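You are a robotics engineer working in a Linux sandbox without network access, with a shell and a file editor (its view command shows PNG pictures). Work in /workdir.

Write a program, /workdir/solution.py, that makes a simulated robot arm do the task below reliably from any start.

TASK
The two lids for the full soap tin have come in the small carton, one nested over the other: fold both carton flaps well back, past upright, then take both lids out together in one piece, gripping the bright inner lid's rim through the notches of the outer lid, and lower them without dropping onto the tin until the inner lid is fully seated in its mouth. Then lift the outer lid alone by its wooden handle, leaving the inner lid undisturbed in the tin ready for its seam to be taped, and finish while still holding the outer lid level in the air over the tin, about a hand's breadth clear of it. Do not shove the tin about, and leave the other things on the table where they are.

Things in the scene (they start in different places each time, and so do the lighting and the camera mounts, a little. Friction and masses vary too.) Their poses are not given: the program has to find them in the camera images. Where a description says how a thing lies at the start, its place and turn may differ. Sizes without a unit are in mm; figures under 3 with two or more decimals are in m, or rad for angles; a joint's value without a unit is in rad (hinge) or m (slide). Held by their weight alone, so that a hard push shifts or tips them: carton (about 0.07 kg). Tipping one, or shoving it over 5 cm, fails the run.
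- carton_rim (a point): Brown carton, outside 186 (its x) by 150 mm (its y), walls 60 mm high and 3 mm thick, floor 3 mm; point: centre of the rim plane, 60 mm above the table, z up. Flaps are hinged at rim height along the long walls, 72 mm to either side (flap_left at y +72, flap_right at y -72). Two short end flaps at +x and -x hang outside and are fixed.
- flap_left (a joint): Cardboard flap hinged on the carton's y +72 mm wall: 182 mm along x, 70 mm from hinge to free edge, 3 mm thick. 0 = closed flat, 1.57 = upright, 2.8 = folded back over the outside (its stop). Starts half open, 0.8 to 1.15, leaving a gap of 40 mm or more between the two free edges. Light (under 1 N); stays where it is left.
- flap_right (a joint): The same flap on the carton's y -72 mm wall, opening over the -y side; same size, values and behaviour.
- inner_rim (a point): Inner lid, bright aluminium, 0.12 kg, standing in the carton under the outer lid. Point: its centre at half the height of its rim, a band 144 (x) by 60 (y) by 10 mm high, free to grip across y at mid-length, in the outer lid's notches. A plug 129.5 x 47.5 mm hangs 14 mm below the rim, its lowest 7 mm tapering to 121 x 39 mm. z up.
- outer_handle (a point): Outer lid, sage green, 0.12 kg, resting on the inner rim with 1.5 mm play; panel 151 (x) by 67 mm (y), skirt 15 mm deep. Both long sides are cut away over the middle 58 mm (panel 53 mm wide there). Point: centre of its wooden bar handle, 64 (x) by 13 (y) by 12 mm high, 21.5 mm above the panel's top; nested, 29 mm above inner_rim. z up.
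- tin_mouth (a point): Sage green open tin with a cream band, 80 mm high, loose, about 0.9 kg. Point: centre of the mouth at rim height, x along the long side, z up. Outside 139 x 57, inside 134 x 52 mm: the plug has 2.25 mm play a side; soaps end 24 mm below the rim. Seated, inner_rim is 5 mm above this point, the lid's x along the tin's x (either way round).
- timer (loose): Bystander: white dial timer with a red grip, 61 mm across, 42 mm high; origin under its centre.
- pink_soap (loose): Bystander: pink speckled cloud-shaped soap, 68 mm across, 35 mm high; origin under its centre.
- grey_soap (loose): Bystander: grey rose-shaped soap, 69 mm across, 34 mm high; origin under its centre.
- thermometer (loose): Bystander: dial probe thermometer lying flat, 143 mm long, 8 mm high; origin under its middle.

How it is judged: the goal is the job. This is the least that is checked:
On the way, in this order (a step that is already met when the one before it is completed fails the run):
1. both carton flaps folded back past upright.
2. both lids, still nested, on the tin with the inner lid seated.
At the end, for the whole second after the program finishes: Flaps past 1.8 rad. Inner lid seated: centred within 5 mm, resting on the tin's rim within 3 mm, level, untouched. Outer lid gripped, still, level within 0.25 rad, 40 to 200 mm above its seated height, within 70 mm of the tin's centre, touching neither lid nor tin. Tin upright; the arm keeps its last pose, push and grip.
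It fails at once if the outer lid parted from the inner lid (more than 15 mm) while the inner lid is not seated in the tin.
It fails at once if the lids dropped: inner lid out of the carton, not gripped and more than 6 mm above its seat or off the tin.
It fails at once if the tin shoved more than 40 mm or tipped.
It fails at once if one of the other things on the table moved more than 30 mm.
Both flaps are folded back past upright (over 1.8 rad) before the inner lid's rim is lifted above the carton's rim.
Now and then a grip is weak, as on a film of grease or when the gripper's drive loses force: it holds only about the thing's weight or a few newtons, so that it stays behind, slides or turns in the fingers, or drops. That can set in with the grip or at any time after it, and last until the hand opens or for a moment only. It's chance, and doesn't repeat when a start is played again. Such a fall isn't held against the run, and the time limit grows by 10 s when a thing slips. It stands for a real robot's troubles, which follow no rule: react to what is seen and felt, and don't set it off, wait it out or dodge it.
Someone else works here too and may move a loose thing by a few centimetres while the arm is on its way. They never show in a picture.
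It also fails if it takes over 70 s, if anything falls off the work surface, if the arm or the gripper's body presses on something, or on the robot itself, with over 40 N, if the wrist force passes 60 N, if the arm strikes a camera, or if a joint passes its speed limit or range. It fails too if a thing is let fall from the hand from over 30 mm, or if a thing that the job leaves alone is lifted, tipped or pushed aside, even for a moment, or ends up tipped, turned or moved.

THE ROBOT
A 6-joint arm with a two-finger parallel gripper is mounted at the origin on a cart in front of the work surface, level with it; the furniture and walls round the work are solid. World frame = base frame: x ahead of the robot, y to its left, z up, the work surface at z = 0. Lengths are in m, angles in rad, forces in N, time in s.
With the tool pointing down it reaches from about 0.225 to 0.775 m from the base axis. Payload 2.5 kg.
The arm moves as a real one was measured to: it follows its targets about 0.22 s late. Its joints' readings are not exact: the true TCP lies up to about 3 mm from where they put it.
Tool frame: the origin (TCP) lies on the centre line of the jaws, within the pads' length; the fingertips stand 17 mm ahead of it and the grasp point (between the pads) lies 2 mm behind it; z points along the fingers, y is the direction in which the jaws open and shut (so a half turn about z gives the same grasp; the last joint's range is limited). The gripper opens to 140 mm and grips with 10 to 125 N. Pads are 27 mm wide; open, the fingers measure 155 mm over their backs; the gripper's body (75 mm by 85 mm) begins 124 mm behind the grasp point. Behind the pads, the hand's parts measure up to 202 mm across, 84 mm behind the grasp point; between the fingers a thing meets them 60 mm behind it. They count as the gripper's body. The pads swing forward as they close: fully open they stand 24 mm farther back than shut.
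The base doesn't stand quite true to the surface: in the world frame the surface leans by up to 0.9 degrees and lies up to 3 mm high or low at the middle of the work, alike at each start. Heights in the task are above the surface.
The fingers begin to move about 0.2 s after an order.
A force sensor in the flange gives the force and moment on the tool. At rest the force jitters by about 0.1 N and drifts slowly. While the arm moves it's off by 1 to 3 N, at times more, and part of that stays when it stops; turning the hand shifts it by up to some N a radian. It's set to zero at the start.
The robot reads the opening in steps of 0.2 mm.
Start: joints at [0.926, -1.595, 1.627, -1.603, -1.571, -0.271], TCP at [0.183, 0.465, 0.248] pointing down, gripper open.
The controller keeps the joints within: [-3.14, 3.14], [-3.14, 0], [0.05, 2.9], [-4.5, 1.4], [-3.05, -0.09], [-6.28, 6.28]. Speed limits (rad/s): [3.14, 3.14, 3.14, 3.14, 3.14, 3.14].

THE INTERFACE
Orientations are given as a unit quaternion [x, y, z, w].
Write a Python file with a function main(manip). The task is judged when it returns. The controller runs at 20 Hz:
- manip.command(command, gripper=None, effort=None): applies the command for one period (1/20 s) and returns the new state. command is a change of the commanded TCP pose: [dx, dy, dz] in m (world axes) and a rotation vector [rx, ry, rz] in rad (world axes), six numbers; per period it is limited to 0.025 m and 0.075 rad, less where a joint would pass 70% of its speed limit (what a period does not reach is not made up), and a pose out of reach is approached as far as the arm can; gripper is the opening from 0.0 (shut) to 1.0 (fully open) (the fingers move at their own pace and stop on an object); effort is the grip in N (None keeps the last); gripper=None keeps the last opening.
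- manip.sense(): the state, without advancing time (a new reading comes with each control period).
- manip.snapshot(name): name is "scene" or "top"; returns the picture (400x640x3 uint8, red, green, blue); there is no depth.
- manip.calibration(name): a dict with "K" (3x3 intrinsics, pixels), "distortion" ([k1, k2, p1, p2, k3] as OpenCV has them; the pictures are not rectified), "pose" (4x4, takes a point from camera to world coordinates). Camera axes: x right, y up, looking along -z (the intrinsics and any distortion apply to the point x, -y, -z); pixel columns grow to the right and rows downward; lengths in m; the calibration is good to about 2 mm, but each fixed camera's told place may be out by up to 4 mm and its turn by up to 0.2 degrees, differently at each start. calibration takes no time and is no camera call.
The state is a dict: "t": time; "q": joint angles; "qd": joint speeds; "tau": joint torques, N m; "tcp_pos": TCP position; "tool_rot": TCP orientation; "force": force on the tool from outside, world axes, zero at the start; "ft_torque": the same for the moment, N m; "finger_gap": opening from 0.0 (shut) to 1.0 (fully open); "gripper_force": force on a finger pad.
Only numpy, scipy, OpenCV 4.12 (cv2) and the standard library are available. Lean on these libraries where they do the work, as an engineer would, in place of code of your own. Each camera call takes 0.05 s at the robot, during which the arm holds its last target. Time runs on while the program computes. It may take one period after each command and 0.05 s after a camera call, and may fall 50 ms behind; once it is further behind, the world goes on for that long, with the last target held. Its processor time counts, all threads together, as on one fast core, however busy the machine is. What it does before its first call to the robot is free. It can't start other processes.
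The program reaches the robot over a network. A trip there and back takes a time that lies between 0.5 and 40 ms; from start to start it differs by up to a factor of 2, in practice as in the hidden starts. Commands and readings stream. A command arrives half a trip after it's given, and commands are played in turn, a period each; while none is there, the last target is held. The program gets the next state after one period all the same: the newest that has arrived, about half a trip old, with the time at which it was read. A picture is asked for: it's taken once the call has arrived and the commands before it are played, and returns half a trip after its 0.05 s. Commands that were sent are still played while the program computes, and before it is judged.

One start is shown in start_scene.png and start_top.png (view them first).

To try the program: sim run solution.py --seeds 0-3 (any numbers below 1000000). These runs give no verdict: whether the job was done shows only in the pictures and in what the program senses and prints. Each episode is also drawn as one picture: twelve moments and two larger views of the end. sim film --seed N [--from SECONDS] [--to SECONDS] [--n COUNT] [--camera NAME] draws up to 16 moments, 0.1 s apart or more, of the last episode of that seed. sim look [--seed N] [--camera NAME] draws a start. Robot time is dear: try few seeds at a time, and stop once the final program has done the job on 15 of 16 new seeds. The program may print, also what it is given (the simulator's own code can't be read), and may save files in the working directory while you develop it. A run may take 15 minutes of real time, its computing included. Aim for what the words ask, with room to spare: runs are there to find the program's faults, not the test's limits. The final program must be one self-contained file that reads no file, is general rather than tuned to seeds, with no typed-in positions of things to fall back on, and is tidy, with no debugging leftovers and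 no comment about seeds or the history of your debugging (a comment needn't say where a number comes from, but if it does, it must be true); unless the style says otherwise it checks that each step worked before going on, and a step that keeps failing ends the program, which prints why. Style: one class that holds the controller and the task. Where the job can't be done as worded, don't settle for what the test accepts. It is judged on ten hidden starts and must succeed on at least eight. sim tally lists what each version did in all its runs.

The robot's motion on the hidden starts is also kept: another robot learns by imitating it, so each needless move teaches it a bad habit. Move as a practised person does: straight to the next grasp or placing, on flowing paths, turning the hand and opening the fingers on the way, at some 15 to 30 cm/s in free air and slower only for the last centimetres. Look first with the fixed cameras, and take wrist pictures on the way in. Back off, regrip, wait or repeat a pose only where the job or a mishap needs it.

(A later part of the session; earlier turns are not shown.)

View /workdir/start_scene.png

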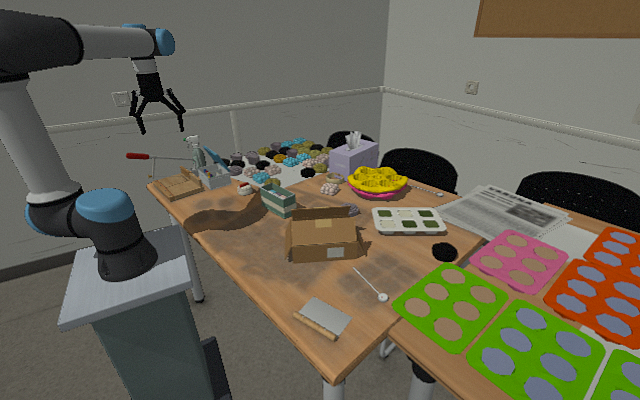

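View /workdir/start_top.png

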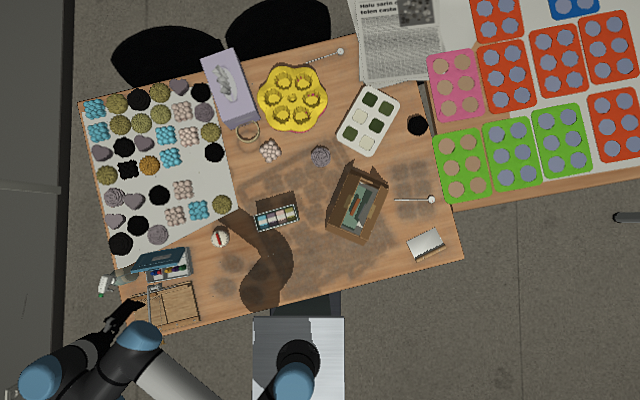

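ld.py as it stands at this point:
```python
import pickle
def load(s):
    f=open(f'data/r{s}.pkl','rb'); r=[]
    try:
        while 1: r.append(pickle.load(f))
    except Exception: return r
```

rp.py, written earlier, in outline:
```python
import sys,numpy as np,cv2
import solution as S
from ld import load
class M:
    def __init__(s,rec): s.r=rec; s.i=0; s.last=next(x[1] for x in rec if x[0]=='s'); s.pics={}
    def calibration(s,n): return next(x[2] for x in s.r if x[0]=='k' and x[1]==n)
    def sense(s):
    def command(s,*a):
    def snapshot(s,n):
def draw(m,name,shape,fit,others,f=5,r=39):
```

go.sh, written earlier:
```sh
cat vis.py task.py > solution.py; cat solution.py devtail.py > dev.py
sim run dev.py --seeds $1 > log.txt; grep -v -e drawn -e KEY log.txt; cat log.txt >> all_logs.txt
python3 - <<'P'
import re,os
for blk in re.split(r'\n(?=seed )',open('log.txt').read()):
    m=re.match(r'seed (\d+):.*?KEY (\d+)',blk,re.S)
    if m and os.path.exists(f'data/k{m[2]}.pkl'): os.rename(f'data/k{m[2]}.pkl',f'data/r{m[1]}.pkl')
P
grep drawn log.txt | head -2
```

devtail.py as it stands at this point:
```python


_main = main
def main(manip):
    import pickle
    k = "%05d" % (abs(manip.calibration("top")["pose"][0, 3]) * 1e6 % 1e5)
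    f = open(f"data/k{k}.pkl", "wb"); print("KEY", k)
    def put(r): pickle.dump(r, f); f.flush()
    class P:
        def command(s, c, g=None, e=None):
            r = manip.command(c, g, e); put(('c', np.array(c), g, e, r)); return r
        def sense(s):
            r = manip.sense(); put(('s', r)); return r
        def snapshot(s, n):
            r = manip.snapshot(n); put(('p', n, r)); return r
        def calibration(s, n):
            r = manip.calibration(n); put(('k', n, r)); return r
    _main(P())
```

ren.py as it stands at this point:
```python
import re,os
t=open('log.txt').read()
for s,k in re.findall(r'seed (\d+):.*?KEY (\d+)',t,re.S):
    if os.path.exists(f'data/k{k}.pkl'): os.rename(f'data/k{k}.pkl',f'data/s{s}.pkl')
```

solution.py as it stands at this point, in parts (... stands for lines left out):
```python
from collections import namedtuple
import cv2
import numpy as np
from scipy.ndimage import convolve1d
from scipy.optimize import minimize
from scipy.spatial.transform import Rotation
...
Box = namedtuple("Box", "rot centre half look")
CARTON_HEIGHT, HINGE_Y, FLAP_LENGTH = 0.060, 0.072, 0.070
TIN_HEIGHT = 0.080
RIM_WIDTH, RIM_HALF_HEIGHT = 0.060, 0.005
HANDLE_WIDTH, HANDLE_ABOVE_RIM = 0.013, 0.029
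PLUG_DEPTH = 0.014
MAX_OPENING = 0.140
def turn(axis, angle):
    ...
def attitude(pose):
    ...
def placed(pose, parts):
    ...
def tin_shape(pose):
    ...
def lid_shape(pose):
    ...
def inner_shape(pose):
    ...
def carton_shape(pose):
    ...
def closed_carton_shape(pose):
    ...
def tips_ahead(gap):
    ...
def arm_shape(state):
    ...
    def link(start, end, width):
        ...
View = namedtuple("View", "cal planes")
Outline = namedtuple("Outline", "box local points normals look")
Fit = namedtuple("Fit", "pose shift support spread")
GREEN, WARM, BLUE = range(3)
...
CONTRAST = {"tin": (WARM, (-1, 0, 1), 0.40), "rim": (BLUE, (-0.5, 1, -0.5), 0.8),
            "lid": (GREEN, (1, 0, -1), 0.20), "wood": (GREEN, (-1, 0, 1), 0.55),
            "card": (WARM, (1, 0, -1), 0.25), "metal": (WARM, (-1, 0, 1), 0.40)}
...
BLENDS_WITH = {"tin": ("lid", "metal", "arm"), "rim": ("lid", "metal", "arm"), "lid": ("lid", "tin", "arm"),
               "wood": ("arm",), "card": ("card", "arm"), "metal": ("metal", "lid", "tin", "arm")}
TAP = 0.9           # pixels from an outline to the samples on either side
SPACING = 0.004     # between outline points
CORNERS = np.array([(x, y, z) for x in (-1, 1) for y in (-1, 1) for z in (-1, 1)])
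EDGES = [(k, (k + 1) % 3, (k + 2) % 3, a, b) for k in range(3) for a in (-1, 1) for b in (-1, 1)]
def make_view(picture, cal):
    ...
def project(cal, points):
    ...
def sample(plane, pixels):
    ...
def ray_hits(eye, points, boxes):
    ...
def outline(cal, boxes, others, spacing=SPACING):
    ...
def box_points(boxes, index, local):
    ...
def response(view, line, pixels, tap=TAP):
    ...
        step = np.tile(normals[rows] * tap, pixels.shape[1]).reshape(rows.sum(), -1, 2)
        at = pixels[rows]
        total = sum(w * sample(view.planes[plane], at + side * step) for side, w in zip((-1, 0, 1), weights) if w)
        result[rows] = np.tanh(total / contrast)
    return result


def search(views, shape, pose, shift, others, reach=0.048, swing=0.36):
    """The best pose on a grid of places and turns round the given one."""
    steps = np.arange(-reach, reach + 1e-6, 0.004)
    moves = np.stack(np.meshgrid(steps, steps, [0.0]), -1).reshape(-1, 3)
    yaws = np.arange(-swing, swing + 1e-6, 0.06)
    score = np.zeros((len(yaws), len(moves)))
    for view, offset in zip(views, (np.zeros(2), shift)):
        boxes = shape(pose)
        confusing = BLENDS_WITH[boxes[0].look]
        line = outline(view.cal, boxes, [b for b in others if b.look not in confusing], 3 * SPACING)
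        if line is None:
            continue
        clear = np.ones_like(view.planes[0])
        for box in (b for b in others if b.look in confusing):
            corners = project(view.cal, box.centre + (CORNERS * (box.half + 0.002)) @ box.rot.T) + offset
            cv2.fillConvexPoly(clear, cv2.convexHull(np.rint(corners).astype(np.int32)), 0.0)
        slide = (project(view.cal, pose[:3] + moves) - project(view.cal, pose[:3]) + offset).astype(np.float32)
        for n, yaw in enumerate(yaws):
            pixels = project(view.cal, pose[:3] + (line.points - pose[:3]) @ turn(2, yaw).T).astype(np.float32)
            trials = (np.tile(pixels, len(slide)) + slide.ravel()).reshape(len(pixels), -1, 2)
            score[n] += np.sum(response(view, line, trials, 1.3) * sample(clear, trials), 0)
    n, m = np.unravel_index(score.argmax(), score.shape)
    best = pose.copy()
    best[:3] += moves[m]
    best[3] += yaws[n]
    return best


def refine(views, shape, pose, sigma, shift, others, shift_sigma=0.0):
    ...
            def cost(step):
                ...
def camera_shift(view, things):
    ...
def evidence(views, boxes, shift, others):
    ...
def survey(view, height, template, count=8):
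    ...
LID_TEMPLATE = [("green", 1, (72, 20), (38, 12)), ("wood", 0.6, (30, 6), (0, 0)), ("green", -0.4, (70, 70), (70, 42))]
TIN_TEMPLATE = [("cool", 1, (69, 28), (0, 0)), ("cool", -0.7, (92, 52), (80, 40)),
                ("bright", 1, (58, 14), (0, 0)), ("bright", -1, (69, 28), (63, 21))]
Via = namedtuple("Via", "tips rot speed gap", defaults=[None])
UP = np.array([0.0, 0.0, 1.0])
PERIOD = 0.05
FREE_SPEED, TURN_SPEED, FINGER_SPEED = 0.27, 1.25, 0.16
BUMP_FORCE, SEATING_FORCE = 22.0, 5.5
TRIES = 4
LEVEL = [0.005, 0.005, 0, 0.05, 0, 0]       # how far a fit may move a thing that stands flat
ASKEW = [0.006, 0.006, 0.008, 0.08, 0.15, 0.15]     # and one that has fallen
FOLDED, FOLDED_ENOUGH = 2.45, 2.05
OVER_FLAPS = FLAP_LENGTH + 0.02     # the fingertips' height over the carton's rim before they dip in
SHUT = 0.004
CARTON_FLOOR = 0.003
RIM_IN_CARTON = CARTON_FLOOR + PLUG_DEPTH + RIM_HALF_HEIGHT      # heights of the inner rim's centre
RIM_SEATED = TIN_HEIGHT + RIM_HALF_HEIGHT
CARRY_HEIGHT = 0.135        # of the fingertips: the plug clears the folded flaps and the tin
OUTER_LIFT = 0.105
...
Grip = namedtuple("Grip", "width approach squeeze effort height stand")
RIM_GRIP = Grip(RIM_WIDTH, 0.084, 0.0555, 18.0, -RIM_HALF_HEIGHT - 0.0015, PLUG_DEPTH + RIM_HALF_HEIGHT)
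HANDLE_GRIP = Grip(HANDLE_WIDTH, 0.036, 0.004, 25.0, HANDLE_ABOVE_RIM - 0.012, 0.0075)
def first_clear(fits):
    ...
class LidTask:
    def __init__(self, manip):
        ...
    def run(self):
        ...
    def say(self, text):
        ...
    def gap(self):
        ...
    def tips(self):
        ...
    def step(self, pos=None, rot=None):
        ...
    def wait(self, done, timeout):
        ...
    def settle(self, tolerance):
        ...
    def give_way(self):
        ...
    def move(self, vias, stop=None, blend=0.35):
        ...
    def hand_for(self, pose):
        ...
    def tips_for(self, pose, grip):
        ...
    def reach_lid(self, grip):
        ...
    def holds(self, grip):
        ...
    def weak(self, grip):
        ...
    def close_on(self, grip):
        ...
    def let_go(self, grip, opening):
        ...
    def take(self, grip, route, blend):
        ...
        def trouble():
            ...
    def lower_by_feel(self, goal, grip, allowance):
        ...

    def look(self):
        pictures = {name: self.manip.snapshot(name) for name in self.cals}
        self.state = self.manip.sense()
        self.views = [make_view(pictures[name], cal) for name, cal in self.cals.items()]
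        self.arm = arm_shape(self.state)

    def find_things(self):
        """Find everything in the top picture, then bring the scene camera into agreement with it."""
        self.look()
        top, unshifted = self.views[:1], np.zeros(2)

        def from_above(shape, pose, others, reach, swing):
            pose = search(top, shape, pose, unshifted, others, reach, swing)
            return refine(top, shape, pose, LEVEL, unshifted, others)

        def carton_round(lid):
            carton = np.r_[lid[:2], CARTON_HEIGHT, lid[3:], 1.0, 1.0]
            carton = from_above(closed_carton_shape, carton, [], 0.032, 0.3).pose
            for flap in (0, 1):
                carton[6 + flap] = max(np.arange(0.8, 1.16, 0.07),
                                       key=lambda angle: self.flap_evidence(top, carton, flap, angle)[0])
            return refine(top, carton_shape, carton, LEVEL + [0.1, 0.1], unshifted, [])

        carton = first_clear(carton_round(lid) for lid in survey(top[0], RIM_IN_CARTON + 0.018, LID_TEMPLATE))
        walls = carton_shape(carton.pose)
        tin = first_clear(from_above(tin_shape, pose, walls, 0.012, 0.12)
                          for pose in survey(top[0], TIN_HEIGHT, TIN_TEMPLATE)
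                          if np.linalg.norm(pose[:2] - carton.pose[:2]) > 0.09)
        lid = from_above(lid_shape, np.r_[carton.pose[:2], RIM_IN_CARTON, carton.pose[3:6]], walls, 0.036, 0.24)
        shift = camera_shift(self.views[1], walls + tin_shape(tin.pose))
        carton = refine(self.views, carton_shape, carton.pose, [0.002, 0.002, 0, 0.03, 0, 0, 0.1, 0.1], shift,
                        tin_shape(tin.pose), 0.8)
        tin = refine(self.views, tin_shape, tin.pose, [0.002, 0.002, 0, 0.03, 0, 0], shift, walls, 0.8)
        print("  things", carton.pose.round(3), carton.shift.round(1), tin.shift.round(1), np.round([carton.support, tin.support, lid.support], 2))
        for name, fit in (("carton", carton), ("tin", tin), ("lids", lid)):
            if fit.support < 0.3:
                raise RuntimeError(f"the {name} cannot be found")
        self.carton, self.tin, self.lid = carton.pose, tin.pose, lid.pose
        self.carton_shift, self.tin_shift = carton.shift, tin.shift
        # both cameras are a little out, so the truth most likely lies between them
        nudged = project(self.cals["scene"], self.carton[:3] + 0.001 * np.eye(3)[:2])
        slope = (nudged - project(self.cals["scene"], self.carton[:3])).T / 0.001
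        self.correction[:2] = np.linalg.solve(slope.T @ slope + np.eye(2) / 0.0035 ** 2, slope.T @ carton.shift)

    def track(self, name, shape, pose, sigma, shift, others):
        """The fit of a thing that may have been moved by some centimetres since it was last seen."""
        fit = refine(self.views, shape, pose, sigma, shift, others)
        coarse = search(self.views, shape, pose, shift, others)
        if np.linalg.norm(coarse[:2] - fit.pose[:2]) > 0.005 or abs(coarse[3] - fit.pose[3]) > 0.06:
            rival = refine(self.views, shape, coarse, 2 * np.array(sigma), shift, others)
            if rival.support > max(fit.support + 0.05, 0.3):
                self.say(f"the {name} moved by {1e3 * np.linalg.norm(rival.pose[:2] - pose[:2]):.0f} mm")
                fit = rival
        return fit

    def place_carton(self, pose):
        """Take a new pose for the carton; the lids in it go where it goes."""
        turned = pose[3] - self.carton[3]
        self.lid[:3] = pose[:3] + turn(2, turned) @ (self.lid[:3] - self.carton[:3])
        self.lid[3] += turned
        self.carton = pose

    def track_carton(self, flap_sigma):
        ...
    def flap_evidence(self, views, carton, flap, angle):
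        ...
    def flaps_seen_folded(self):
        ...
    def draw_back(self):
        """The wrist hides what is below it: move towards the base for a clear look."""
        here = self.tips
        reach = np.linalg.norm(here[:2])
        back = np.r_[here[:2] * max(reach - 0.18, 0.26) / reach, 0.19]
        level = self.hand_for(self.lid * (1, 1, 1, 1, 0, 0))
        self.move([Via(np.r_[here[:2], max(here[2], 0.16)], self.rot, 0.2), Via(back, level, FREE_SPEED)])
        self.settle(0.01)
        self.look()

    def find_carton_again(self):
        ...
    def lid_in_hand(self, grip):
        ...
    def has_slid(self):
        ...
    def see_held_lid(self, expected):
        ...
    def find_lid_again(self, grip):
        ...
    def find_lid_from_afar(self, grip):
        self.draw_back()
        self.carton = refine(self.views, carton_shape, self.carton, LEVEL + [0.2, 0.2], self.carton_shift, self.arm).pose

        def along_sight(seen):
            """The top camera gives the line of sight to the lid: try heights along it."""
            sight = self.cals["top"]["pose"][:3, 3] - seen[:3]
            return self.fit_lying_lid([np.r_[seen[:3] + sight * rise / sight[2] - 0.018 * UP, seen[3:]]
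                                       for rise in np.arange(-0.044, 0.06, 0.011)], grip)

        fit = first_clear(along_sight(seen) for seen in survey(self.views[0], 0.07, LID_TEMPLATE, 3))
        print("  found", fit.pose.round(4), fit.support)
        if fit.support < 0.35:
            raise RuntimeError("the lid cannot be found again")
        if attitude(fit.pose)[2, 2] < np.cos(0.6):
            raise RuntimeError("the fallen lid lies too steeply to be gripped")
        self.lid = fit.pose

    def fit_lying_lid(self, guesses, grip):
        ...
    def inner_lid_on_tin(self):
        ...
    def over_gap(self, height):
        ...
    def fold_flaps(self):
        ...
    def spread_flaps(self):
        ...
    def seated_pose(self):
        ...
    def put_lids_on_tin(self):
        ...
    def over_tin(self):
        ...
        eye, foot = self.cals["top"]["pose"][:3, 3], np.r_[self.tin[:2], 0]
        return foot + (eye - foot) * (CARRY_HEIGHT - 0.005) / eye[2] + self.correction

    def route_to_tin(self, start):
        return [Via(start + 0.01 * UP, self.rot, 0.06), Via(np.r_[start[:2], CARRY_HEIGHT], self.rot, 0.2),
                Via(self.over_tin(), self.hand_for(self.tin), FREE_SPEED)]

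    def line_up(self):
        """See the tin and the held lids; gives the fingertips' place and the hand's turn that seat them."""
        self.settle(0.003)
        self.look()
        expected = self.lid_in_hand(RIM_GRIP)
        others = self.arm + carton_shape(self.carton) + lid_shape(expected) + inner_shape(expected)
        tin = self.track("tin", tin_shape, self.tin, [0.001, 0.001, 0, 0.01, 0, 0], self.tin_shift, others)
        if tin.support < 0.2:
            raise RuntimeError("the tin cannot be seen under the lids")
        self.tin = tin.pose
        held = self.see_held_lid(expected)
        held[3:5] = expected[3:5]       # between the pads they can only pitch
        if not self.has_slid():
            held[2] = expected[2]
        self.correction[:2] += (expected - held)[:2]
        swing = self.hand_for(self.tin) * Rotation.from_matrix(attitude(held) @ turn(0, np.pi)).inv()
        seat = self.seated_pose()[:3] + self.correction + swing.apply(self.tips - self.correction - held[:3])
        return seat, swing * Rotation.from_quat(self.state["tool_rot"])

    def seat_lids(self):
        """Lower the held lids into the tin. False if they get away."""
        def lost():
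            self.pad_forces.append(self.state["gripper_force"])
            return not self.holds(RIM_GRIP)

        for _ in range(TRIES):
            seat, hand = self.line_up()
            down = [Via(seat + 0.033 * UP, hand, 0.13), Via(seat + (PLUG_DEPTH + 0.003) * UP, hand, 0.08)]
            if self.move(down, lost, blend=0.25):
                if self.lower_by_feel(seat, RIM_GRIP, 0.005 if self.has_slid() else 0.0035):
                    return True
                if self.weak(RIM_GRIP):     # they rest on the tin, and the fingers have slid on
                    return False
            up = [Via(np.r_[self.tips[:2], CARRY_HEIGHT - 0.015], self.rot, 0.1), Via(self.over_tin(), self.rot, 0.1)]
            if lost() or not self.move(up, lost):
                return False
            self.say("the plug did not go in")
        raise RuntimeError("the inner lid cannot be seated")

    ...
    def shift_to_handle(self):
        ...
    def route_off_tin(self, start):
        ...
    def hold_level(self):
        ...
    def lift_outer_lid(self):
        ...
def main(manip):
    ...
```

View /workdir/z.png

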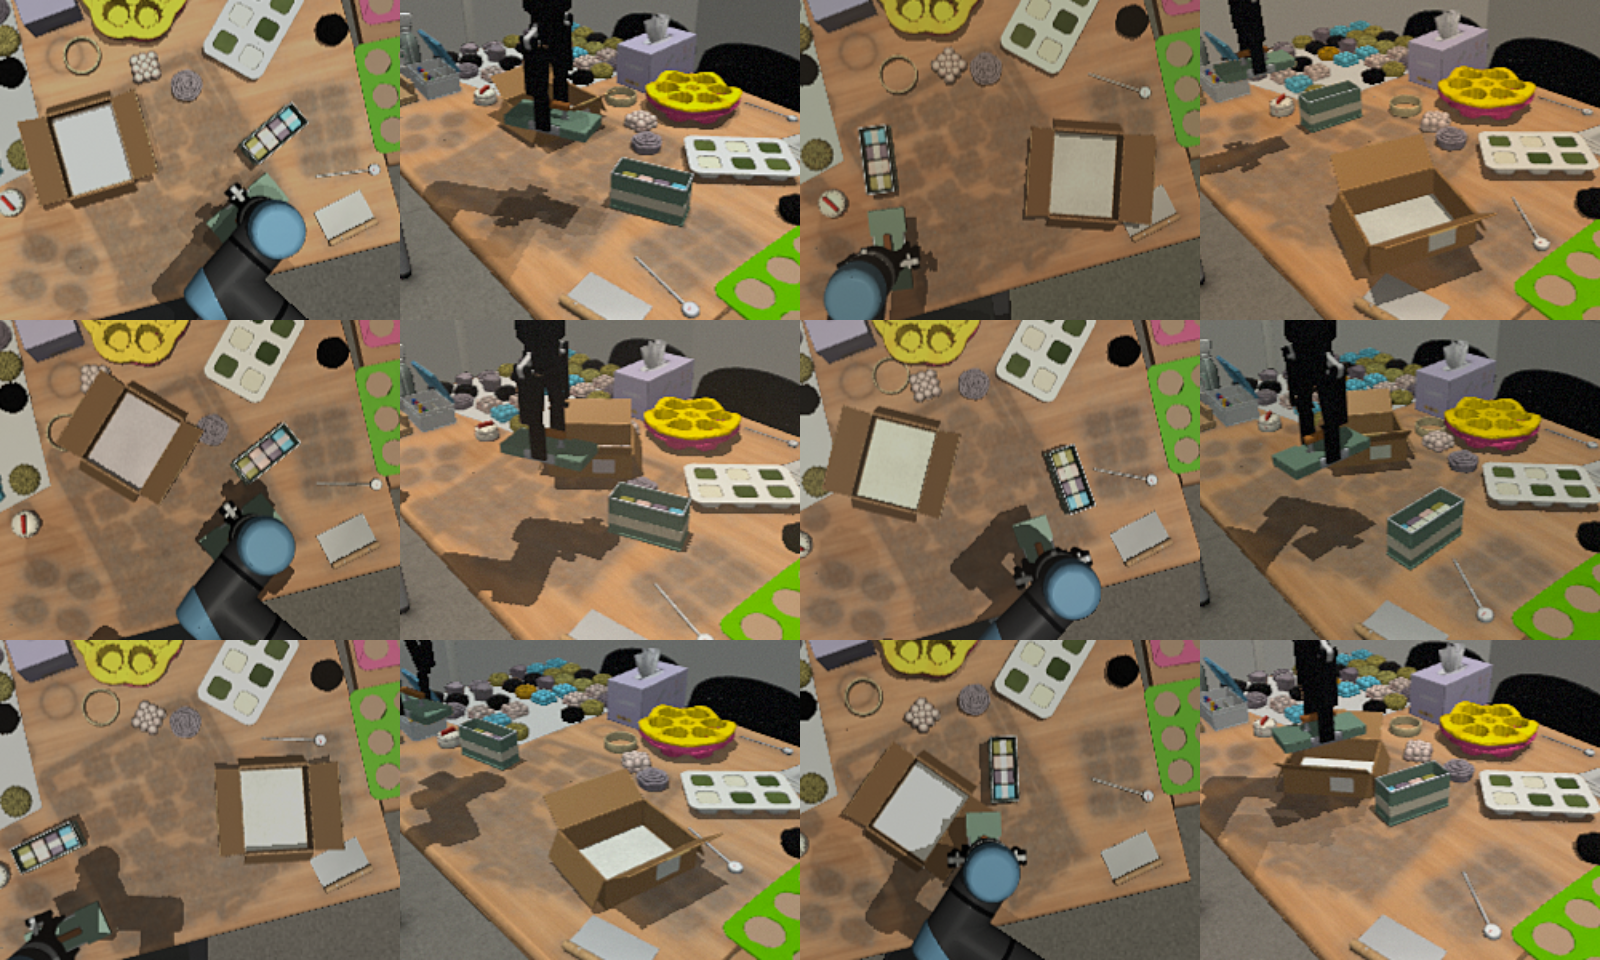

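```bash
cd /workdir; sed -i 's/        if fit.support < 0.35:\n            raise RuntimeError("the lid cannot/XX/' task.py; python3 - <<'E'
t=open('task.py').read()
t=t.replace('''if fit.support < 0.35:
            raise RuntimeError("the lid cannot''','''if fit.support < 0.42:
            raise RuntimeError("the lid cannot''')
open('task.py','w').write(t)
t=open('devtail.py').read()
t=t.replace('''    class P:
        def command(s, c, g=None, e=None):
            r = manip.command(c, g, e);''','''    import json, os
    mode = json.load(open("inject.json")).get(k) if os.path.exists("inject.json") else None
    I = dict(n=0, p0=None, done=False)
    def inject(g):
        st = manip.sense(); gap = st["finger_gap"] * .14
        if mode and not I["done"] and st["gripper_force"] > 12 and abs(gap - (.06 if mode[0] == "rim" else .012)) < .003:
            if I["p0"] is None: I["p0"] = st["tcp_pos"].copy()
            d = st["tcp_pos"] - I["p0"]
            if (d[2] if mode[1] == "z" else np.hypot(*d[:2])) > mode[2]:
                I.update(done=True, n=4, g=(gap + .006) / .14); print("  INJECT", mode, st["t"])
        if I["n"] > 0:
            I["n"] -= 1; return I["g"]
        return g
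    class P:
        def command(s, c, g=None, e=None):
            r = manip.command(c, inject(g), e);''')
open('devtail.py','w').write(t)
E
cat > inj.py <<'E'
import sys,json,pickle
m={}
for a in sys.argv[1:]:
    s,w,ax,v=a.split(':'); d=pickle.load(open(f'data/s{s}.pkl','rb'))
    m["%05d"%(abs(d["top_cal"]["pose"][0,3])*1e6%1e5)]=[w,ax,float(v)]
json.dump(m,open('inject.json','w'))
E
python3 inj.py 100:rim:z:0.03 101:rim:xy:0.06 102:rim:xy:0.13 103:rim:xy:0.22 104:han:z:0.01 105:han:z:0.06; bash go.sh 100-105 | cut -c1-170
```

```text
seed 100: ran (21.32 s, 0.42 s of it while the program computed)
  peaks (forces smoothed over 0.04 s; joint_speed as a share of its limit): {'wrist_N': 7.45, 'joint_speed': 0.29}
  printed:
      things [ 0.566 -0.154  0.06   0.395  0.     0.     1.025  0.856] [ 0.6 -1.1] [ 0.8 -0.6] [0.57 0.44 0.63]
      7.2 s: the flaps stand at 2.37 and 2.50 rad
      INJECT ['rim', 'z', 0.03] 9.2417
      9.7 s: the lids are not held
      lying [ 0.5601 -0.1479  0.0236  0.4244  0.0848  0.0249] 0.56420696 [ 0.5611 -0.1473  0.022   0.438   0.      0.    ] 0.54248065
      held 0.0 [-0.0012 -0.0046  0.0001 -0.0037  0.      0.    ] 0.6833053 [-0.0012 -0.0047  0.0002 -0.0064  0.      0.0014] 0.686174
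      touch -0.0003 [-1.  -0.2  6.9]
     17.2 s: the inner lid is seated
      held 0.0 [-0.0003  0.0004 -0.0005 -0.0082  0.      0.    ] 0.6653137 [ 0.0001  0.0007 -0.0009 -0.0149  0.      0.0009] 0.6736673
      grey 1.0
     20.0 s: done: the outer lid is held over the tin
seed 101: ran (13.77 s, 0.76 s of it while the program computed)
  peaks (forces smoothed over 0.04 s; joint_speed as a share of its limit): {'wrist_N': 7.02, 'joint_speed': 0.22}
  printed:
      things [ 0.574  0.048  0.06  -0.049  0.     0.     0.892  1.114] [-1.1  0.8] [-0.9  0.2] [0.58 0.53 0.69]
      6.6 s: the flaps stand at 2.38 and 2.48 rad
      INJECT ['rim', 'xy', 0.06] 9.375
      9.9 s: the lids are not held
      lying [ 0.5724  0.0414  0.018   0.0555  0.0039 -0.0564] 0.040863678 [0.5721 0.0411 0.022  0.0596 0.     0.    ] 0.035154447
      lying [ 0.683  -0.5548  0.0789 -0.075  -0.0325 -0.0102] 0.17461722 [ 0.6757 -0.5575  0.085  -0.0133  0.      0.    ] 0.17569152
      lying [ 0.8334  0.4642  0.0194 -0.0849 -0.0469 -0.0734] 0.18029077 [ 0.835   0.463   0.019  -0.0484  0.      0.    ] 0.16204993
      lying [ 0.6733  0.4836  0.0174 -0.7009  0.0825  0.1381] 0.22687107 [ 0.6728  0.4785  0.019  -0.7759  0.      0.    ] 0.16971987
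      found [ 0.683  -0.5548  0.0789 -0.075  -0.0325 -0.0102] 0.17461722
     12.0 s: stopping: the lid cannot be found again
seed 102: ran (22.72 s, 0.44 s of it while the program computed)
  peaks (forces smoothed over 0.04 s; joint_speed as a share of its limit): {'wrist_N': 8.28, 'joint_speed': 0.32}
  printed:
      things [ 0.483 -0.216  0.06   0.23   0.     0.     0.902  0.865] [-0.8  1.1] [-0.9  0.6] [0.54 0.48 0.65]
      7.1 s: the flaps stand at 2.48 and 2.46 rad
      INJECT ['rim', 'xy', 0.13] 10.0917
     10.6 s: the lids are not held
      lying [ 0.4723 -0.211   0.0227  0.2542  0.0358  0.0437] 0.16308048 [ 0.4713 -0.2103  0.022   0.2197  0.      0.    ] 0.1396377
      lying [ 0.5569 -0.0061  0.0202  0.2056  0.3709 -0.0041] 0.7549323 [ 0.5575 -0.0073  0.019   0.196   0.      0.    ] 0.54774684
      found [ 0.5575 -0.0073  0.019   0.196   0.      0.    ] 0.54774684
     15.5 s: the lids are not held
      lying [ 0.5572 -0.0061  0.0195  0.1951  0.2964  0.0029] 0.85992736 [ 0.5574 -0.0076  0.019   0.1745  0.      0.    ] 0.7416554
     17.9 s: the lids are not held
      lying [ 0.5572 -0.006   0.0192  0.1964  0.3178 -0.0047] 0.8651393 [ 0.5574 -0.0076  0.019   0.1741  0.      0.    ] 0.74487334
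     20.3 s: the lids are not held
      lying [ 0.5571 -0.0059  0.0194  0.1971  0.3037 -0.0009] 0.8615812 [ 0.5574 -0.0077  0.019   0.1741  0.      0.    ] 0.7439866
     21.4 s: stopping: the lids keep slipping from the fingers
seed 103: ran (27.85 s, 0.77 s of it while the program computed)
  peaks (forces smoothed over 0.04 s; joint_speed as a share of its limit): {'wrist_N': 11.61, 'joint_speed': 0.29}
  printed:
      things [ 0.532 -0.017  0.06  -0.353  0.     0.     0.953  0.996] [0.5 2.9] [1.6 3.4] [0.55 0.55 0.65]
      6.6 s: the flaps stand at 2.40 and 2.45 rad
      INJECT ['rim', 'xy', 0.22] 10.075
      held 0.0 [-0.0022  0.0046 -0.0006  0.0047  0.      0.    ] 0.8311005 [-0.0019  0.0051 -0.0009  0.0054  0.     -0.0036] 0.82282656
     10.7 s: the lids are not held
      lying [ 0.5445 -0.0148  0.0214 -0.3206 -0.1379  0.033 ] 0.21428786 [ 0.5414 -0.0209  0.022  -0.333   0.      0.    ] 0.14172156
      lying [ 0.5959 -0.2562  0.0955  0.0984  0.2069 -0.0094] 0.7763723 [ 0.5967 -0.2584  0.085   0.1033  0.      0.    ] 0.48572057
      found [ 0.5959 -0.2562  0.0955  0.0984  0.2069 -0.0094] 0.7763723
      held 0.4 [-0.0016 -0.0052 -0.0008 -0.0084  0.      0.    ] 0.75421 [-0.0019 -0.005  -0.0016 -0.0119  0.      0.0251] 0.7888626
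      touch 0.0049 [-1.4  1.7 10.4]
     18.6 s: the plug did not go in
      held 1.3 [-0.0002 -0.0006 -0.001  -0.0036  0.      0.    ] 0.7366523 [-0.0002 -0.0004 -0.0017 -0.0038  0.      0.0167] 0.7617928
      touch 0.0049 [-0.9  1.9 10. ]
     21.3 s: the plug did not go in
      held 1.3 [-0.0001 -0.0001 -0.0009 -0.0036  0.      0.    ] 0.7592754 [-0.0001  0.0001 -0.0017 -0.0036  0.      0.0159] 0.78072315
      touch 0.0049 [-2.   1.3 10.7]
     23.9 s: the plug did not go in
      held 1.3 [-0.0002 -0.0001 -0.0009 -0.0025  0.      0.    ] 0.76070184 [-0.0001  0.0002 -0.0016 -0.0033  0.      0.0146] 0.77837926
      touch 0.0049 [-0.9  2.6 10.6]
     26.5 s: the plug did not go in
     26.5 s: stopping: the inner lid cannot be seated
seed 104: ran (20.54 s, 0.38 s of it while the program computed)
  peaks (forces smoothed over 0.04 s; joint_speed as a share of its limit): {'wrist_N': 6.48, 'joint_speed': 0.24}
  printed:
      things [ 0.528 -0.254  0.06  -0.169  0.     0.     1.103  0.837] [1.1 0.6] [1. 1.] [0.57 0.55 0.64]
      7.4 s: the flaps stand at 2.44 and 2.51 rad
      held 0.0 [-0.0003 -0.0073 -0.0008 -0.0008  0.      0.    ] 0.74826705 [-0.0002 -0.0073 -0.001  -0.0019  0.     -0.0094] 0.7365097
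      touch 0.0009 [-1.6 -0.5  7.8]
     13.2 s: the inner lid is seated
      INJECT ['han', 'z', 0.01] 15.0417
     15.3 s: the grip is unsure: setting the lid back to grip it anew
     15.7 s: the outer lid is not held
      lying [ 0.5186  0.0201  0.0834 -0.2677 -0.0401 -0.0051] 0.80416197 [ 0.5182  0.0193  0.085  -0.2629  0.      0.    ] 0.7710149
      held 0.0 [ 0.0014  0.0012 -0.0009 -0.0024  0.      0.    ] 0.61131614 [ 0.0017  0.0015 -0.0016 -0.0039  0.      0.0234] 0.6264924
      grey 1.0
     19.2 s: done: the outer lid is held over the tin
seed 105: ran (21.56 s, 0.26 s of it while the program computed)
  peaks (forces smoothed over 0.04 s; joint_speed as a share of its limit): {'wrist_N': 7.18, 'joint_speed': 0.25}
  printed:
      things [ 0.511 -0.276  0.06  -0.344  0.     0.     0.938  1.013] [-0.4  1.4] [-0.5  0.7] [0.5  0.51 0.63]
      7.2 s: the flaps stand at 2.46 and 2.45 rad
      held 0.0 [ 0.0019  0.004   0.0001 -0.004   0.      0.    ] 0.695111 [ 0.0019  0.004   0.     -0.0053  0.      0.011 ] 0.6932685
      touch -0.0004 [-1.4 -0.4  6.3]
     13.6 s: the inner lid is seated
      INJECT ['han', 'z', 0.06] 15.8083
      held 0.0 [-0.002  -0.0072 -0.0006  0.003   0.      0.    ] 0.22250281 [-0.0006 -0.0067 -0.001   0.0006  0.     -0.076 ] 0.23460749
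     16.4 s: the outer lid is not held
      lying [ 0.5785  0.0876  0.0855  0.3239 -0.0281 -0.0029] 0.68534964 [0.5788 0.0882 0.085  0.3334 0.     0.    ] 0.6795157
      held 0.0 [-0.0011 -0.0044 -0.0002  0.0077  0.      0.    ] 0.5480177 [-0.0008 -0.0048 -0.0002  0.0152  0.      0.0023] 0.5529112
      grey 1.0
     20.2 s: done: the outer lid is held over the tin
6 run
seed 100 drawn, picture: /workdir/pics/film_102_100.png
seed 101 drawn, picture: /workdir/pics/film_102_101.png
```

```bash
cd /workdir; python3 - <<'E'
import cv2,numpy as np,solution as S
from ld import load
o=[]
for s,k,p in ((101,-2,(.55,-.06,.04)),(102,8,(.557,-.006,.03)),(103,10,(.596,-.256,.09))):
    r=load(s); a=[x[2] for x in r if x[0]=='p']; a=a[k:][:2]; row=[]
    for im,c in zip(a,(r[0][2],r[1][2])):
        R=60 if s==101 else 40
        u=S.project(c,np.array(p)).astype(int); row.append(cv2.resize(im[u[1]-R*2//3:u[1]+R*2//3,u[0]-R:u[0]+R],(720,480),interpolation=cv2.INTER_CUBIC))
    o.append(np.hstack(row))
cv2.imwrite('z.png',(255*(np.vstack(o)[...,::-1]/255)**.8).astype(np.uint8))
E
```

View /workdir/z.png

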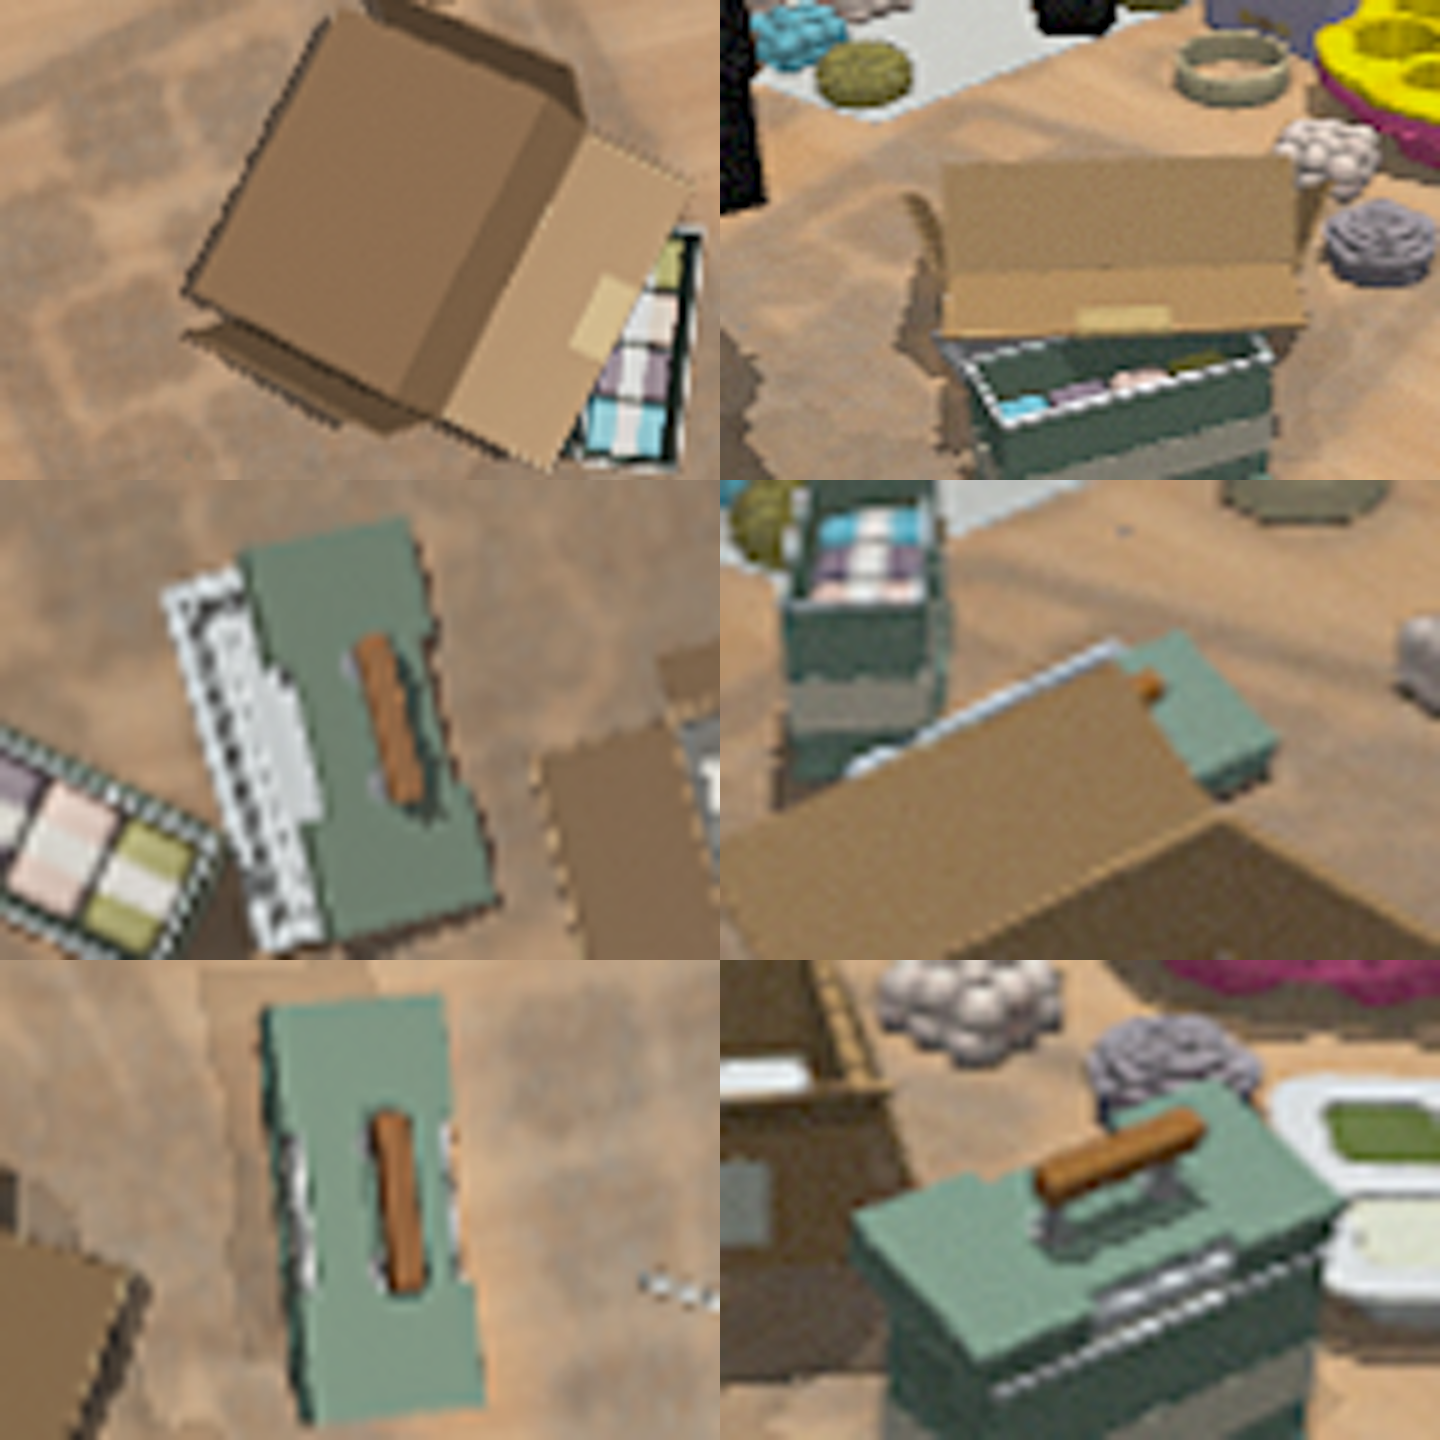

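```bash
cd /workdir; python3 - <<'E'
t=open('task.py').read()
def between(a,b,new):
    global t
    i=t.index(a); j=t.index(b,i); t=t[:i]+new+t[j:]
def rep(a,b):
    global t
    assert t.count(a)==1,a
    t=t.replace(a,b)
rep("0.005 if self.has_slid() else 0.0035)","0.0065)")
rep("                if self.lower_by_feel(seat","                # on the tin's rim or the taper the plug would stop 7 mm high or more\n                if self.lower_by_feel(seat")
between("    def find_things","        lid = from_above",'''    def from_above(self, shape, pose, others, reach, swing):
        """Fit a thing that stands flat near the given pose, in the top picture alone."""
        top, unshifted = self.views[:1], np.zeros(2)
        return refine(top, shape, search(top, shape, pose, unshifted, others, reach, swing), LEVEL, unshifted, others)

    def find_carton(self):
        """The carton is the brown block round the green lid with the wooden handle."""
        def round_lid(lid):
            carton = np.r_[lid[:2], CARTON_HEIGHT, lid[3:], 1.0, 1.0]
            carton = self.from_above(closed_carton_shape, carton, [], 0.032, 0.3).pose
            for flap in (0, 1):
                carton[6 + flap] = max(np.arange(0.8, 1.16, 0.07),
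                                       key=lambda angle: self.flap_evidence(self.views[:1], carton, flap, angle)[0])
            return refine(self.views[:1], carton_shape, carton, LEVEL + [0.1, 0.1], np.zeros(2), [])

        return first_clear(round_lid(lid) for lid in survey(self.views[0], RIM_IN_CARTON + 0.018, LID_TEMPLATE))

    def find_tin(self, carton):
        return first_clear(self.from_above(tin_shape, pose, carton_shape(carton), 0.012, 0.12)
                           for pose in survey(self.views[0], TIN_HEIGHT, TIN_TEMPLATE)
                           if np.linalg.norm(pose[:2] - carton[:2]) > 0.09)

    def find_things(self):
        """Find everything in the top picture, then bring the scene camera into agreement with it."""
        self.look()
        carton = self.find_carton()
        tin, walls = self.find_tin(carton.pose), carton_shape(carton.pose)
''')
rep("lid = from_above(","lid = self.from_above(")
between("    def line_up","        held = self.see_held_lid(expected)\n        held[3:5]",'''    def see_tin(self):
        """Look at the tin from over it; if it has gone from there, find it and move over it."""
        for _ in range(2):
            self.settle(0.003)
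            self.look()
            lids = self.lid_in_hand(RIM_GRIP)
            fit = self.track("tin", tin_shape, self.tin, [0.001, 0.001, 0, 0.01, 0, 0], self.tin_shift,
                             self.arm + carton_shape(self.carton) + lid_shape(lids) + inner_shape(lids))
            if fit.support > 0.25:
                self.tin = fit.pose
                return
            self.draw_back()
            fit = self.find_tin(self.carton)
            if fit.support < 0.35:
                break
            self.tin = fit.pose
            self.move([Via(self.over_tin(), self.hand_for(self.tin), FREE_SPEED)], blend=0.5)
        raise RuntimeError("the tin cannot be found again")

    def line_up(self):
        """See the held lids; gives the fingertips' place and the hand's turn that seat them."""
        expected = self.lid_in_hand(RIM_GRIP)
''')
rep("            seat, hand = self.line_up()","            self.see_tin()\n            seat, hand = self.line_up()")
rep("""        level = self.hand_for(self.lid * (1, 1, 1, 1, 0, 0))
""","""        along = self.rot.apply((1, 0, 0))
        level = self.hand_for((0, 0, 0, np.arctan2(along[1], along[0]), 0, 0))
""")
open('task.py','w').write(t)
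t=open('vis.py').read(); t=t.replace("reach=0.048","reach=0.056"); open('vis.py','w').write(t)
E
cat vis.py task.py > solution.py; cat > tm.py <<'E'
import sys,io,contextlib,time,numpy as np,solution as S
from rp import M
from ld import load
rng=np.random.default_rng(0); orig=S.LidTask.track; res={}
def tr(self,name,shape,pose,sigma,shift,others):
    t0=time.process_time(); ref=orig(self,name,shape,pose,sigma,shift,others); dt=time.process_time()-t0
    key=name+str(int(name=='carton' and pose[6]>2))
    res.setdefault(key+' support',[]).append((ref.support,dt,0))
    if key!='carton1':
      for _ in range(4):
        p=pose.copy(); a=rng.uniform(0,7); r=rng.uniform(.015,.05) if name!='lids' else rng.uniform(.01,.025); p[:2]+=r*np.array([np.cos(a),np.sin(a)]); p[3]+=rng.uniform(-.25,.25)
        f=orig(self,name,shape,p,sigma,shift,others); e=(np.linalg.norm(f.pose[:2]-ref.pose[:2])*1e3,abs(f.pose[3]-ref.pose[3]),f.support); res.setdefault(key,[]).append(e)
        if e[0]>4: print(s,key,np.round(e,2),round(ref.support,2),file=sys.stderr)
    return ref
S.LidTask.track=tr
for s in sys.argv[1:]:
    with contextlib.redirect_stdout(io.StringIO()):
        try: S.main(M(load(s)))
        except IndexError: pass
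for k,v in res.items(): print(k,len(v),np.quantile(v,[0,.5,.9,1],axis=0).T.round(3).tolist())
E
python3 tm.py 0 1 2 3 4 5 6 7 8 9 10 11 12 13 14 15 16 17 18 19 20 21 23 24 25 26 27 104 105
```

```text
carton0 support 29 [[0.398, 0.527, 0.56, 0.648], [0.27, 0.328, 0.363, 0.451], [0.0, 0.0, 0.0, 0.0]]
carton0 116 [[0.001, 0.028, 0.884, 4.314], [0.0, 0.0, 0.006, 0.044], [0.312, 0.521, 0.562, 0.648]]
carton1 support 29 [[0.478, 0.605, 0.632, 0.668], [0.303, 0.401, 0.458, 0.531], [0.0, 0.0, 0.0, 0.0]]
lids0 support 29 [[0.468, 0.607, 0.674, 0.694], [0.057, 0.095, 0.118, 0.154], [0.0, 0.0, 0.0, 0.0]]
lids0 116 [[0.009, 0.532, 9.937, 41.827], [0.0, 0.008, 0.051, 0.396], [0.174, 0.609, 0.678, 0.708]]
tin0 support 29 [[0.349, 0.471, 0.524, 0.588], [0.161, 0.192, 0.23, 0.333], [0.0, 0.0, 0.0, 0.0]]
tin0 116 [[0.022, 0.5, 2.109, 34.056], [0.0, 0.009, 0.026, 0.238], [0.062, 0.467, 0.516, 0.588]]
1 tin0 [11.22  0.02  0.44] 0.53
1 tin0 [11.98  0.03  0.44] 0.53
4 lids0 [12.1   0.4   0.35] 0.49
5 lids0 [15.08  0.25  0.29] 0.55
7 lids0 [18.32  0.27  0.25] 0.58
8 lids0 [14.2   0.01  0.41] 0.5
8 tin0 [4.38 0.1  0.42] 0.48
13 lids0 [7.59 0.1  0.41] 0.59
13 tin0 [34.06  0.24  0.06] 0.5
14 carton0 [4.31 0.04 0.47] 0.52
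14 lids0 [40.28  0.    0.34] 0.47
14 lids0 [11.21  0.03  0.17] 0.47
14 lids0 [5.21 0.05 0.34] 0.47
14 lids0 [41.83  0.02  0.35] 0.47
15 lids0 [8.97 0.15 0.46] 0.66
19 lids0 [19.71  0.27  0.34] 0.47
19 lids0 [13.49  0.02  0.44] 0.47
19 lids0 [41.69  0.05  0.38] 0.47
19 lids0 [13.28  0.02  0.44] 0.47
23 lids0 [4.24 0.1  0.5 ] 0.56
26 lids0 [10.9   0.03  0.51] 0.63
27 lids0 [5.38 0.1  0.52] 0.66
27 lids0 [6.45 0.08 0.5 ] 0.66
```

```bash
cd /workdir; export OMP_NUM_THREADS=1 OPENBLAS_NUM_THREADS=1; python3 - <<'E'
t=open('task.py').read()
i=t.index("        coarse = search(self.views, shape, pose, shift, others)"); j=t.index("    def place_carton")
t=t[:i]+'''        for _ in range(3):      # what is hidden depends on the pose, so search again from a new one
            coarse = search(self.views, shape, fit.pose, shift, others)
            if np.linalg.norm(coarse[:2] - fit.pose[:2]) < 0.005 and abs(coarse[3] - fit.pose[3]) < 0.05:
                break
            rival = refine(self.views, shape, coarse, 3 * np.array(sigma), shift, others)
            if rival.support < max(fit.support + 0.04, 0.25):
                break
            fit = rival
        moved = np.linalg.norm(fit.pose[:2] - pose[:2])
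        if moved > 0.01:
            self.say(f"the {name} moved by {1e3 * moved:.0f} mm")
        return fit

'''+t[j:]
open('task.py','w').write(t)
E
cat vis.py task.py > solution.py; python3 tm.py 0 1 2 3 4 5 6 7 8 9 10 11 12 13 14 15 16 17 18 19 20 21 23 24 25 26 27 104 105; python3 inj.py 103:rim:xy:0.22 106:rim:z:0.085 107:han:z:0.085; bash go.sh 103-103 | cut -c1-150;  bash go.sh 106-109 | cut -c1-150
```

```text
carton0 support 29 [[0.398, 0.527, 0.56, 0.648], [0.073, 0.104, 0.118, 0.12], [0.0, 0.0, 0.0, 0.0]]
carton0 116 [[0.003, 0.024, 0.619, 3.692], [0.0, 0.0, 0.005, 0.035], [0.312, 0.526, 0.562, 0.648]]
carton1 support 29 [[0.478, 0.605, 0.632, 0.668], [0.095, 0.124, 0.144, 0.155], [0.0, 0.0, 0.0, 0.0]]
lids0 support 29 [[0.468, 0.607, 0.674, 0.694], [0.024, 0.036, 0.046, 0.05], [0.0, 0.0, 0.0, 0.0]]
lids0 116 [[0.007, 0.456, 7.145, 49.363], [0.0, 0.006, 0.029, 0.397], [0.28, 0.61, 0.679, 0.709]]
tin0 support 29 [[0.349, 0.471, 0.524, 0.588], [0.04, 0.06, 0.07, 0.081], [0.0, 0.0, 0.0, 0.0]]
tin0 116 [[0.024, 0.374, 1.38, 7.688], [0.0, 0.005, 0.022, 0.146], [0.28, 0.467, 0.522, 0.589]]
seed 103: ran (25.61 s, 0.61 s of it while the program computed)
  peaks (forces smoothed over 0.04 s; joint_speed as a share of its limit): {'wrist_N': 9.5, 'joint_speed': 0.29}
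  printed:
      things [ 0.532 -0.017  0.06  -0.353  0.     0.     0.953  0.996] [0.5 2.9] [1.6 3.4] [0.55 0.55 0.65]
      6.5 s: the flaps stand at 2.40 and 2.45 rad
      INJECT ['rim', 'xy', 0.22] 9.9667
      held 0.0 [-0.0021  0.0045 -0.0006  0.0046  0.      0.    ] 0.83411187 [-0.0019  0.0051 -0.0009  0.0056  0.     -0.004 ] 0.8219556
     10.7 s: the lids are not held
      lying [ 0.5453 -0.0128  0.0201 -0.3012 -0.1369  0.0422] 0.2175403 [ 0.5415 -0.0209  0.022  -0.3266  0.      0.    ] 0.13798766
      lying [ 0.5961 -0.2561  0.0955  0.0982  0.208  -0.0077] 0.7750881 [ 0.5968 -0.2584  0.085   0.1035  0.      0.    ] 0.48619875
      found [ 0.5961 -0.2561  0.0955  0.0982  0.208  -0.0077] 0.7750881
     15.5 s: the lids are not held
      lying [ 0.5962 -0.256   0.0951  0.101   0.2418 -0.0021] 0.7502033 [ 0.5966 -0.2555  0.085   0.0985  0.      0.    ] 0.46849865
     18.0 s: the grip is unsure: setting the lid back to grip it anew
      held 0.2 [-0.0017 -0.0047 -0.0006 -0.0067  0.      0.    ] 0.80209184 [-0.0018 -0.0045 -0.0012 -0.0099  0.      0.0155] 0.8200325
      touch 0.0035 [-1.6  1.   6.7]
     21.5 s: the inner lid is seated
      held 0.0 [ 0.0009  0.0026  0.0002 -0.0022  0.      0.    ] 0.78774124 [ 0.0009  0.0026  0.0002 -0.0033  0.     -0.0012] 0.78791016
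      grey 1.0
     24.3 s: done: the outer lid is held over the tin
1 run
seed 103 drawn, picture: /workdir/pics/film_103_103.png
seed 106: ran (13.15 s, 0.8 s of it while the program computed)
  peaks (forces smoothed over 0.04 s; joint_speed as a share of its limit): {'wrist_N': 8.95, 'joint_speed': 0.52}
  printed:
      things [ 0.533  0.029  0.06  -0.495  0.     0.     0.986  1.048] [ 0.2 -1. ] [ 0.5 -1.1] [0.56 0.54 0.69]
      6.3 s: the flaps stand at 2.38 and 2.50 rad
      INJECT ['rim', 'z', 0.085] 8.7167
      9.2 s: the lids are not held
      lying [ 0.5293  0.0379  0.021  -0.6344 -0.0434 -0.0143] 0.13257518 [ 0.5298  0.0377  0.022  -0.6311  0.      0.    ] 0.13223876
      lying [ 0.6976  0.4967  0.0148 -1.4523 -0.0351  0.1142] 0.2521122 [ 0.6975  0.4911  0.019  -1.4997  0.      0.    ] 0.17627363
      lying [ 0.6807 -0.5425  0.0532 -0.0804 -0.2545 -0.0245] 0.19404419 [ 0.6764 -0.5506  0.085  -0.1715  0.      0.    ] 0.15121529
      lying [ 0.8266  0.4596  0.0237 -0.0854 -0.0883 -0.1275] 0.17310187 [ 0.8257  0.4609  0.019  -0.0704  0.      0.    ] 0.1619569
      found [ 0.6807 -0.5425  0.0532 -0.0804 -0.2545 -0.0245] 0.19404419
     11.4 s: stopping: the lid cannot be found again
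seed 107: ran (17.97 s, 0.42 s of it while the program computed)
  peaks (forces smoothed over 0.04 s; joint_speed as a share of its limit): {'wrist_N': 10.05, 'joint_speed': 0.43}
  printed:
      things [ 0.54  -0.281  0.06  -0.148  0.     0.     1.095  0.898] [-0.5  0.7] [-0.1  0.8] [0.64 0.51 0.69]
      7.4 s: the flaps stand at 2.36 and 2.57 rad
      held 0.0 [-0.002  -0.0069 -0.0004 -0.0046  0.      0.    ] 0.7866676 [-0.0019 -0.0067 -0.0006 -0.0077  0.      0.0044] 0.78840655
      touch -0.0005 [-0.8 -0.9  8. ]
     13.8 s: the inner lid is seated
      INJECT ['han', 'z', 0.085] 16.275
      held 0.0 [ 0.      0.0012  0.     -0.0001  0.      0.    ] 0.25420302 [0.001  0.0009 0.     0.0012 0.     0.2963] 0.39434963
      grey 1.0
     16.7 s: done: the outer lid is held over the tin
seed 108: ran (17.71 s, 0.38 s of it while the program computed)
  peaks (forces smoothed over 0.04 s; joint_speed as a share of its limit): {'wrist_N': 9.01, 'joint_speed': 0.24}
  printed:
      things [ 0.552 -0.33   0.06   0.039  0.     0.     1.037  0.998] [-1.5  0.1] [-0.7  0.5] [0.61 0.56 0.63]
      7.5 s: the flaps stand at 2.39 and 2.54 rad
      held 0.0 [ 0.0013 -0.0023 -0.0001  0.0044  0.      0.    ] 0.6700228 [ 0.0012 -0.0025 -0.0001  0.0059  0.     -0.0079] 0.6653062
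      touch 0.0006 [-2.6  0.6  7.1]
     13.6 s: the inner lid is seated
      held 0.0 [-0.0009  0.0015 -0.0005 -0.0026  0.      0.    ] 0.6690812 [-0.0008  0.0018 -0.0008 -0.0034  0.      0.0017] 0.6712351
      grey 1.0
     16.4 s: done: the outer lid is held over the tin
seed 109: ran (16.18 s, 0.42 s of it while the program computed)
  peaks (forces smoothed over 0.04 s; joint_speed as a share of its limit): {'wrist_N': 11.69, 'joint_speed': 0.21}
  printed:
      things [0.426 0.101 0.06  0.27  0.    0.    1.153 1.168] [ 0.2 -1.1] [-0.7 -1.3] [0.54 0.53 0.59]
      5.9 s: the flaps stand at 2.39 and 2.51 rad
      held 5.8 [ 0.0024 -0.005  -0.0083 -0.0088  0.      0.    ] 0.77695245 [ 0.0024 -0.0054 -0.0079 -0.0091  0.      0.0363] 0.8068918
      touch -0.0019 [-1.7  0.9  8.1]
     12.1 s: the inner lid is seated
      held 0.0 [ 0.0002 -0.0017 -0.001  -0.0012  0.      0.    ] 0.7599305 [ 0.0004 -0.0014 -0.0014  0.0012  0.      0.018 ] 0.77205116
      grey 1.0
     14.9 s: done: the outer lid is held over the tin
4 run
seed 106 drawn, picture: /workdir/pics/film_107_106.png
seed 107 drawn, picture: /workdir/pics/film_107_107.png
4 lids0 [11.55  0.4   0.35] 0.49
5 lids0 [15.08  0.25  0.29] 0.55
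5 lids0 [9.08 0.14 0.33] 0.55
8 lids0 [14.32  0.01  0.41] 0.5
13 tin0 [7.69 0.15 0.28] 0.5
14 lids0 [21.02  0.    0.28] 0.47
14 lids0 [49.36  0.05  0.3 ] 0.47
14 lids0 [5.21 0.05 0.34] 0.47
14 lids0 [21.84  0.09  0.29] 0.47
19 lids0 [19.71  0.27  0.34] 0.47
19 lids0 [13.41  0.02  0.44] 0.47
19 lids0 [43.4   0.05  0.33] 0.47
19 lids0 [13.35  0.01  0.44] 0.47
26 lids0 [10.9   0.03  0.51] 0.63
```

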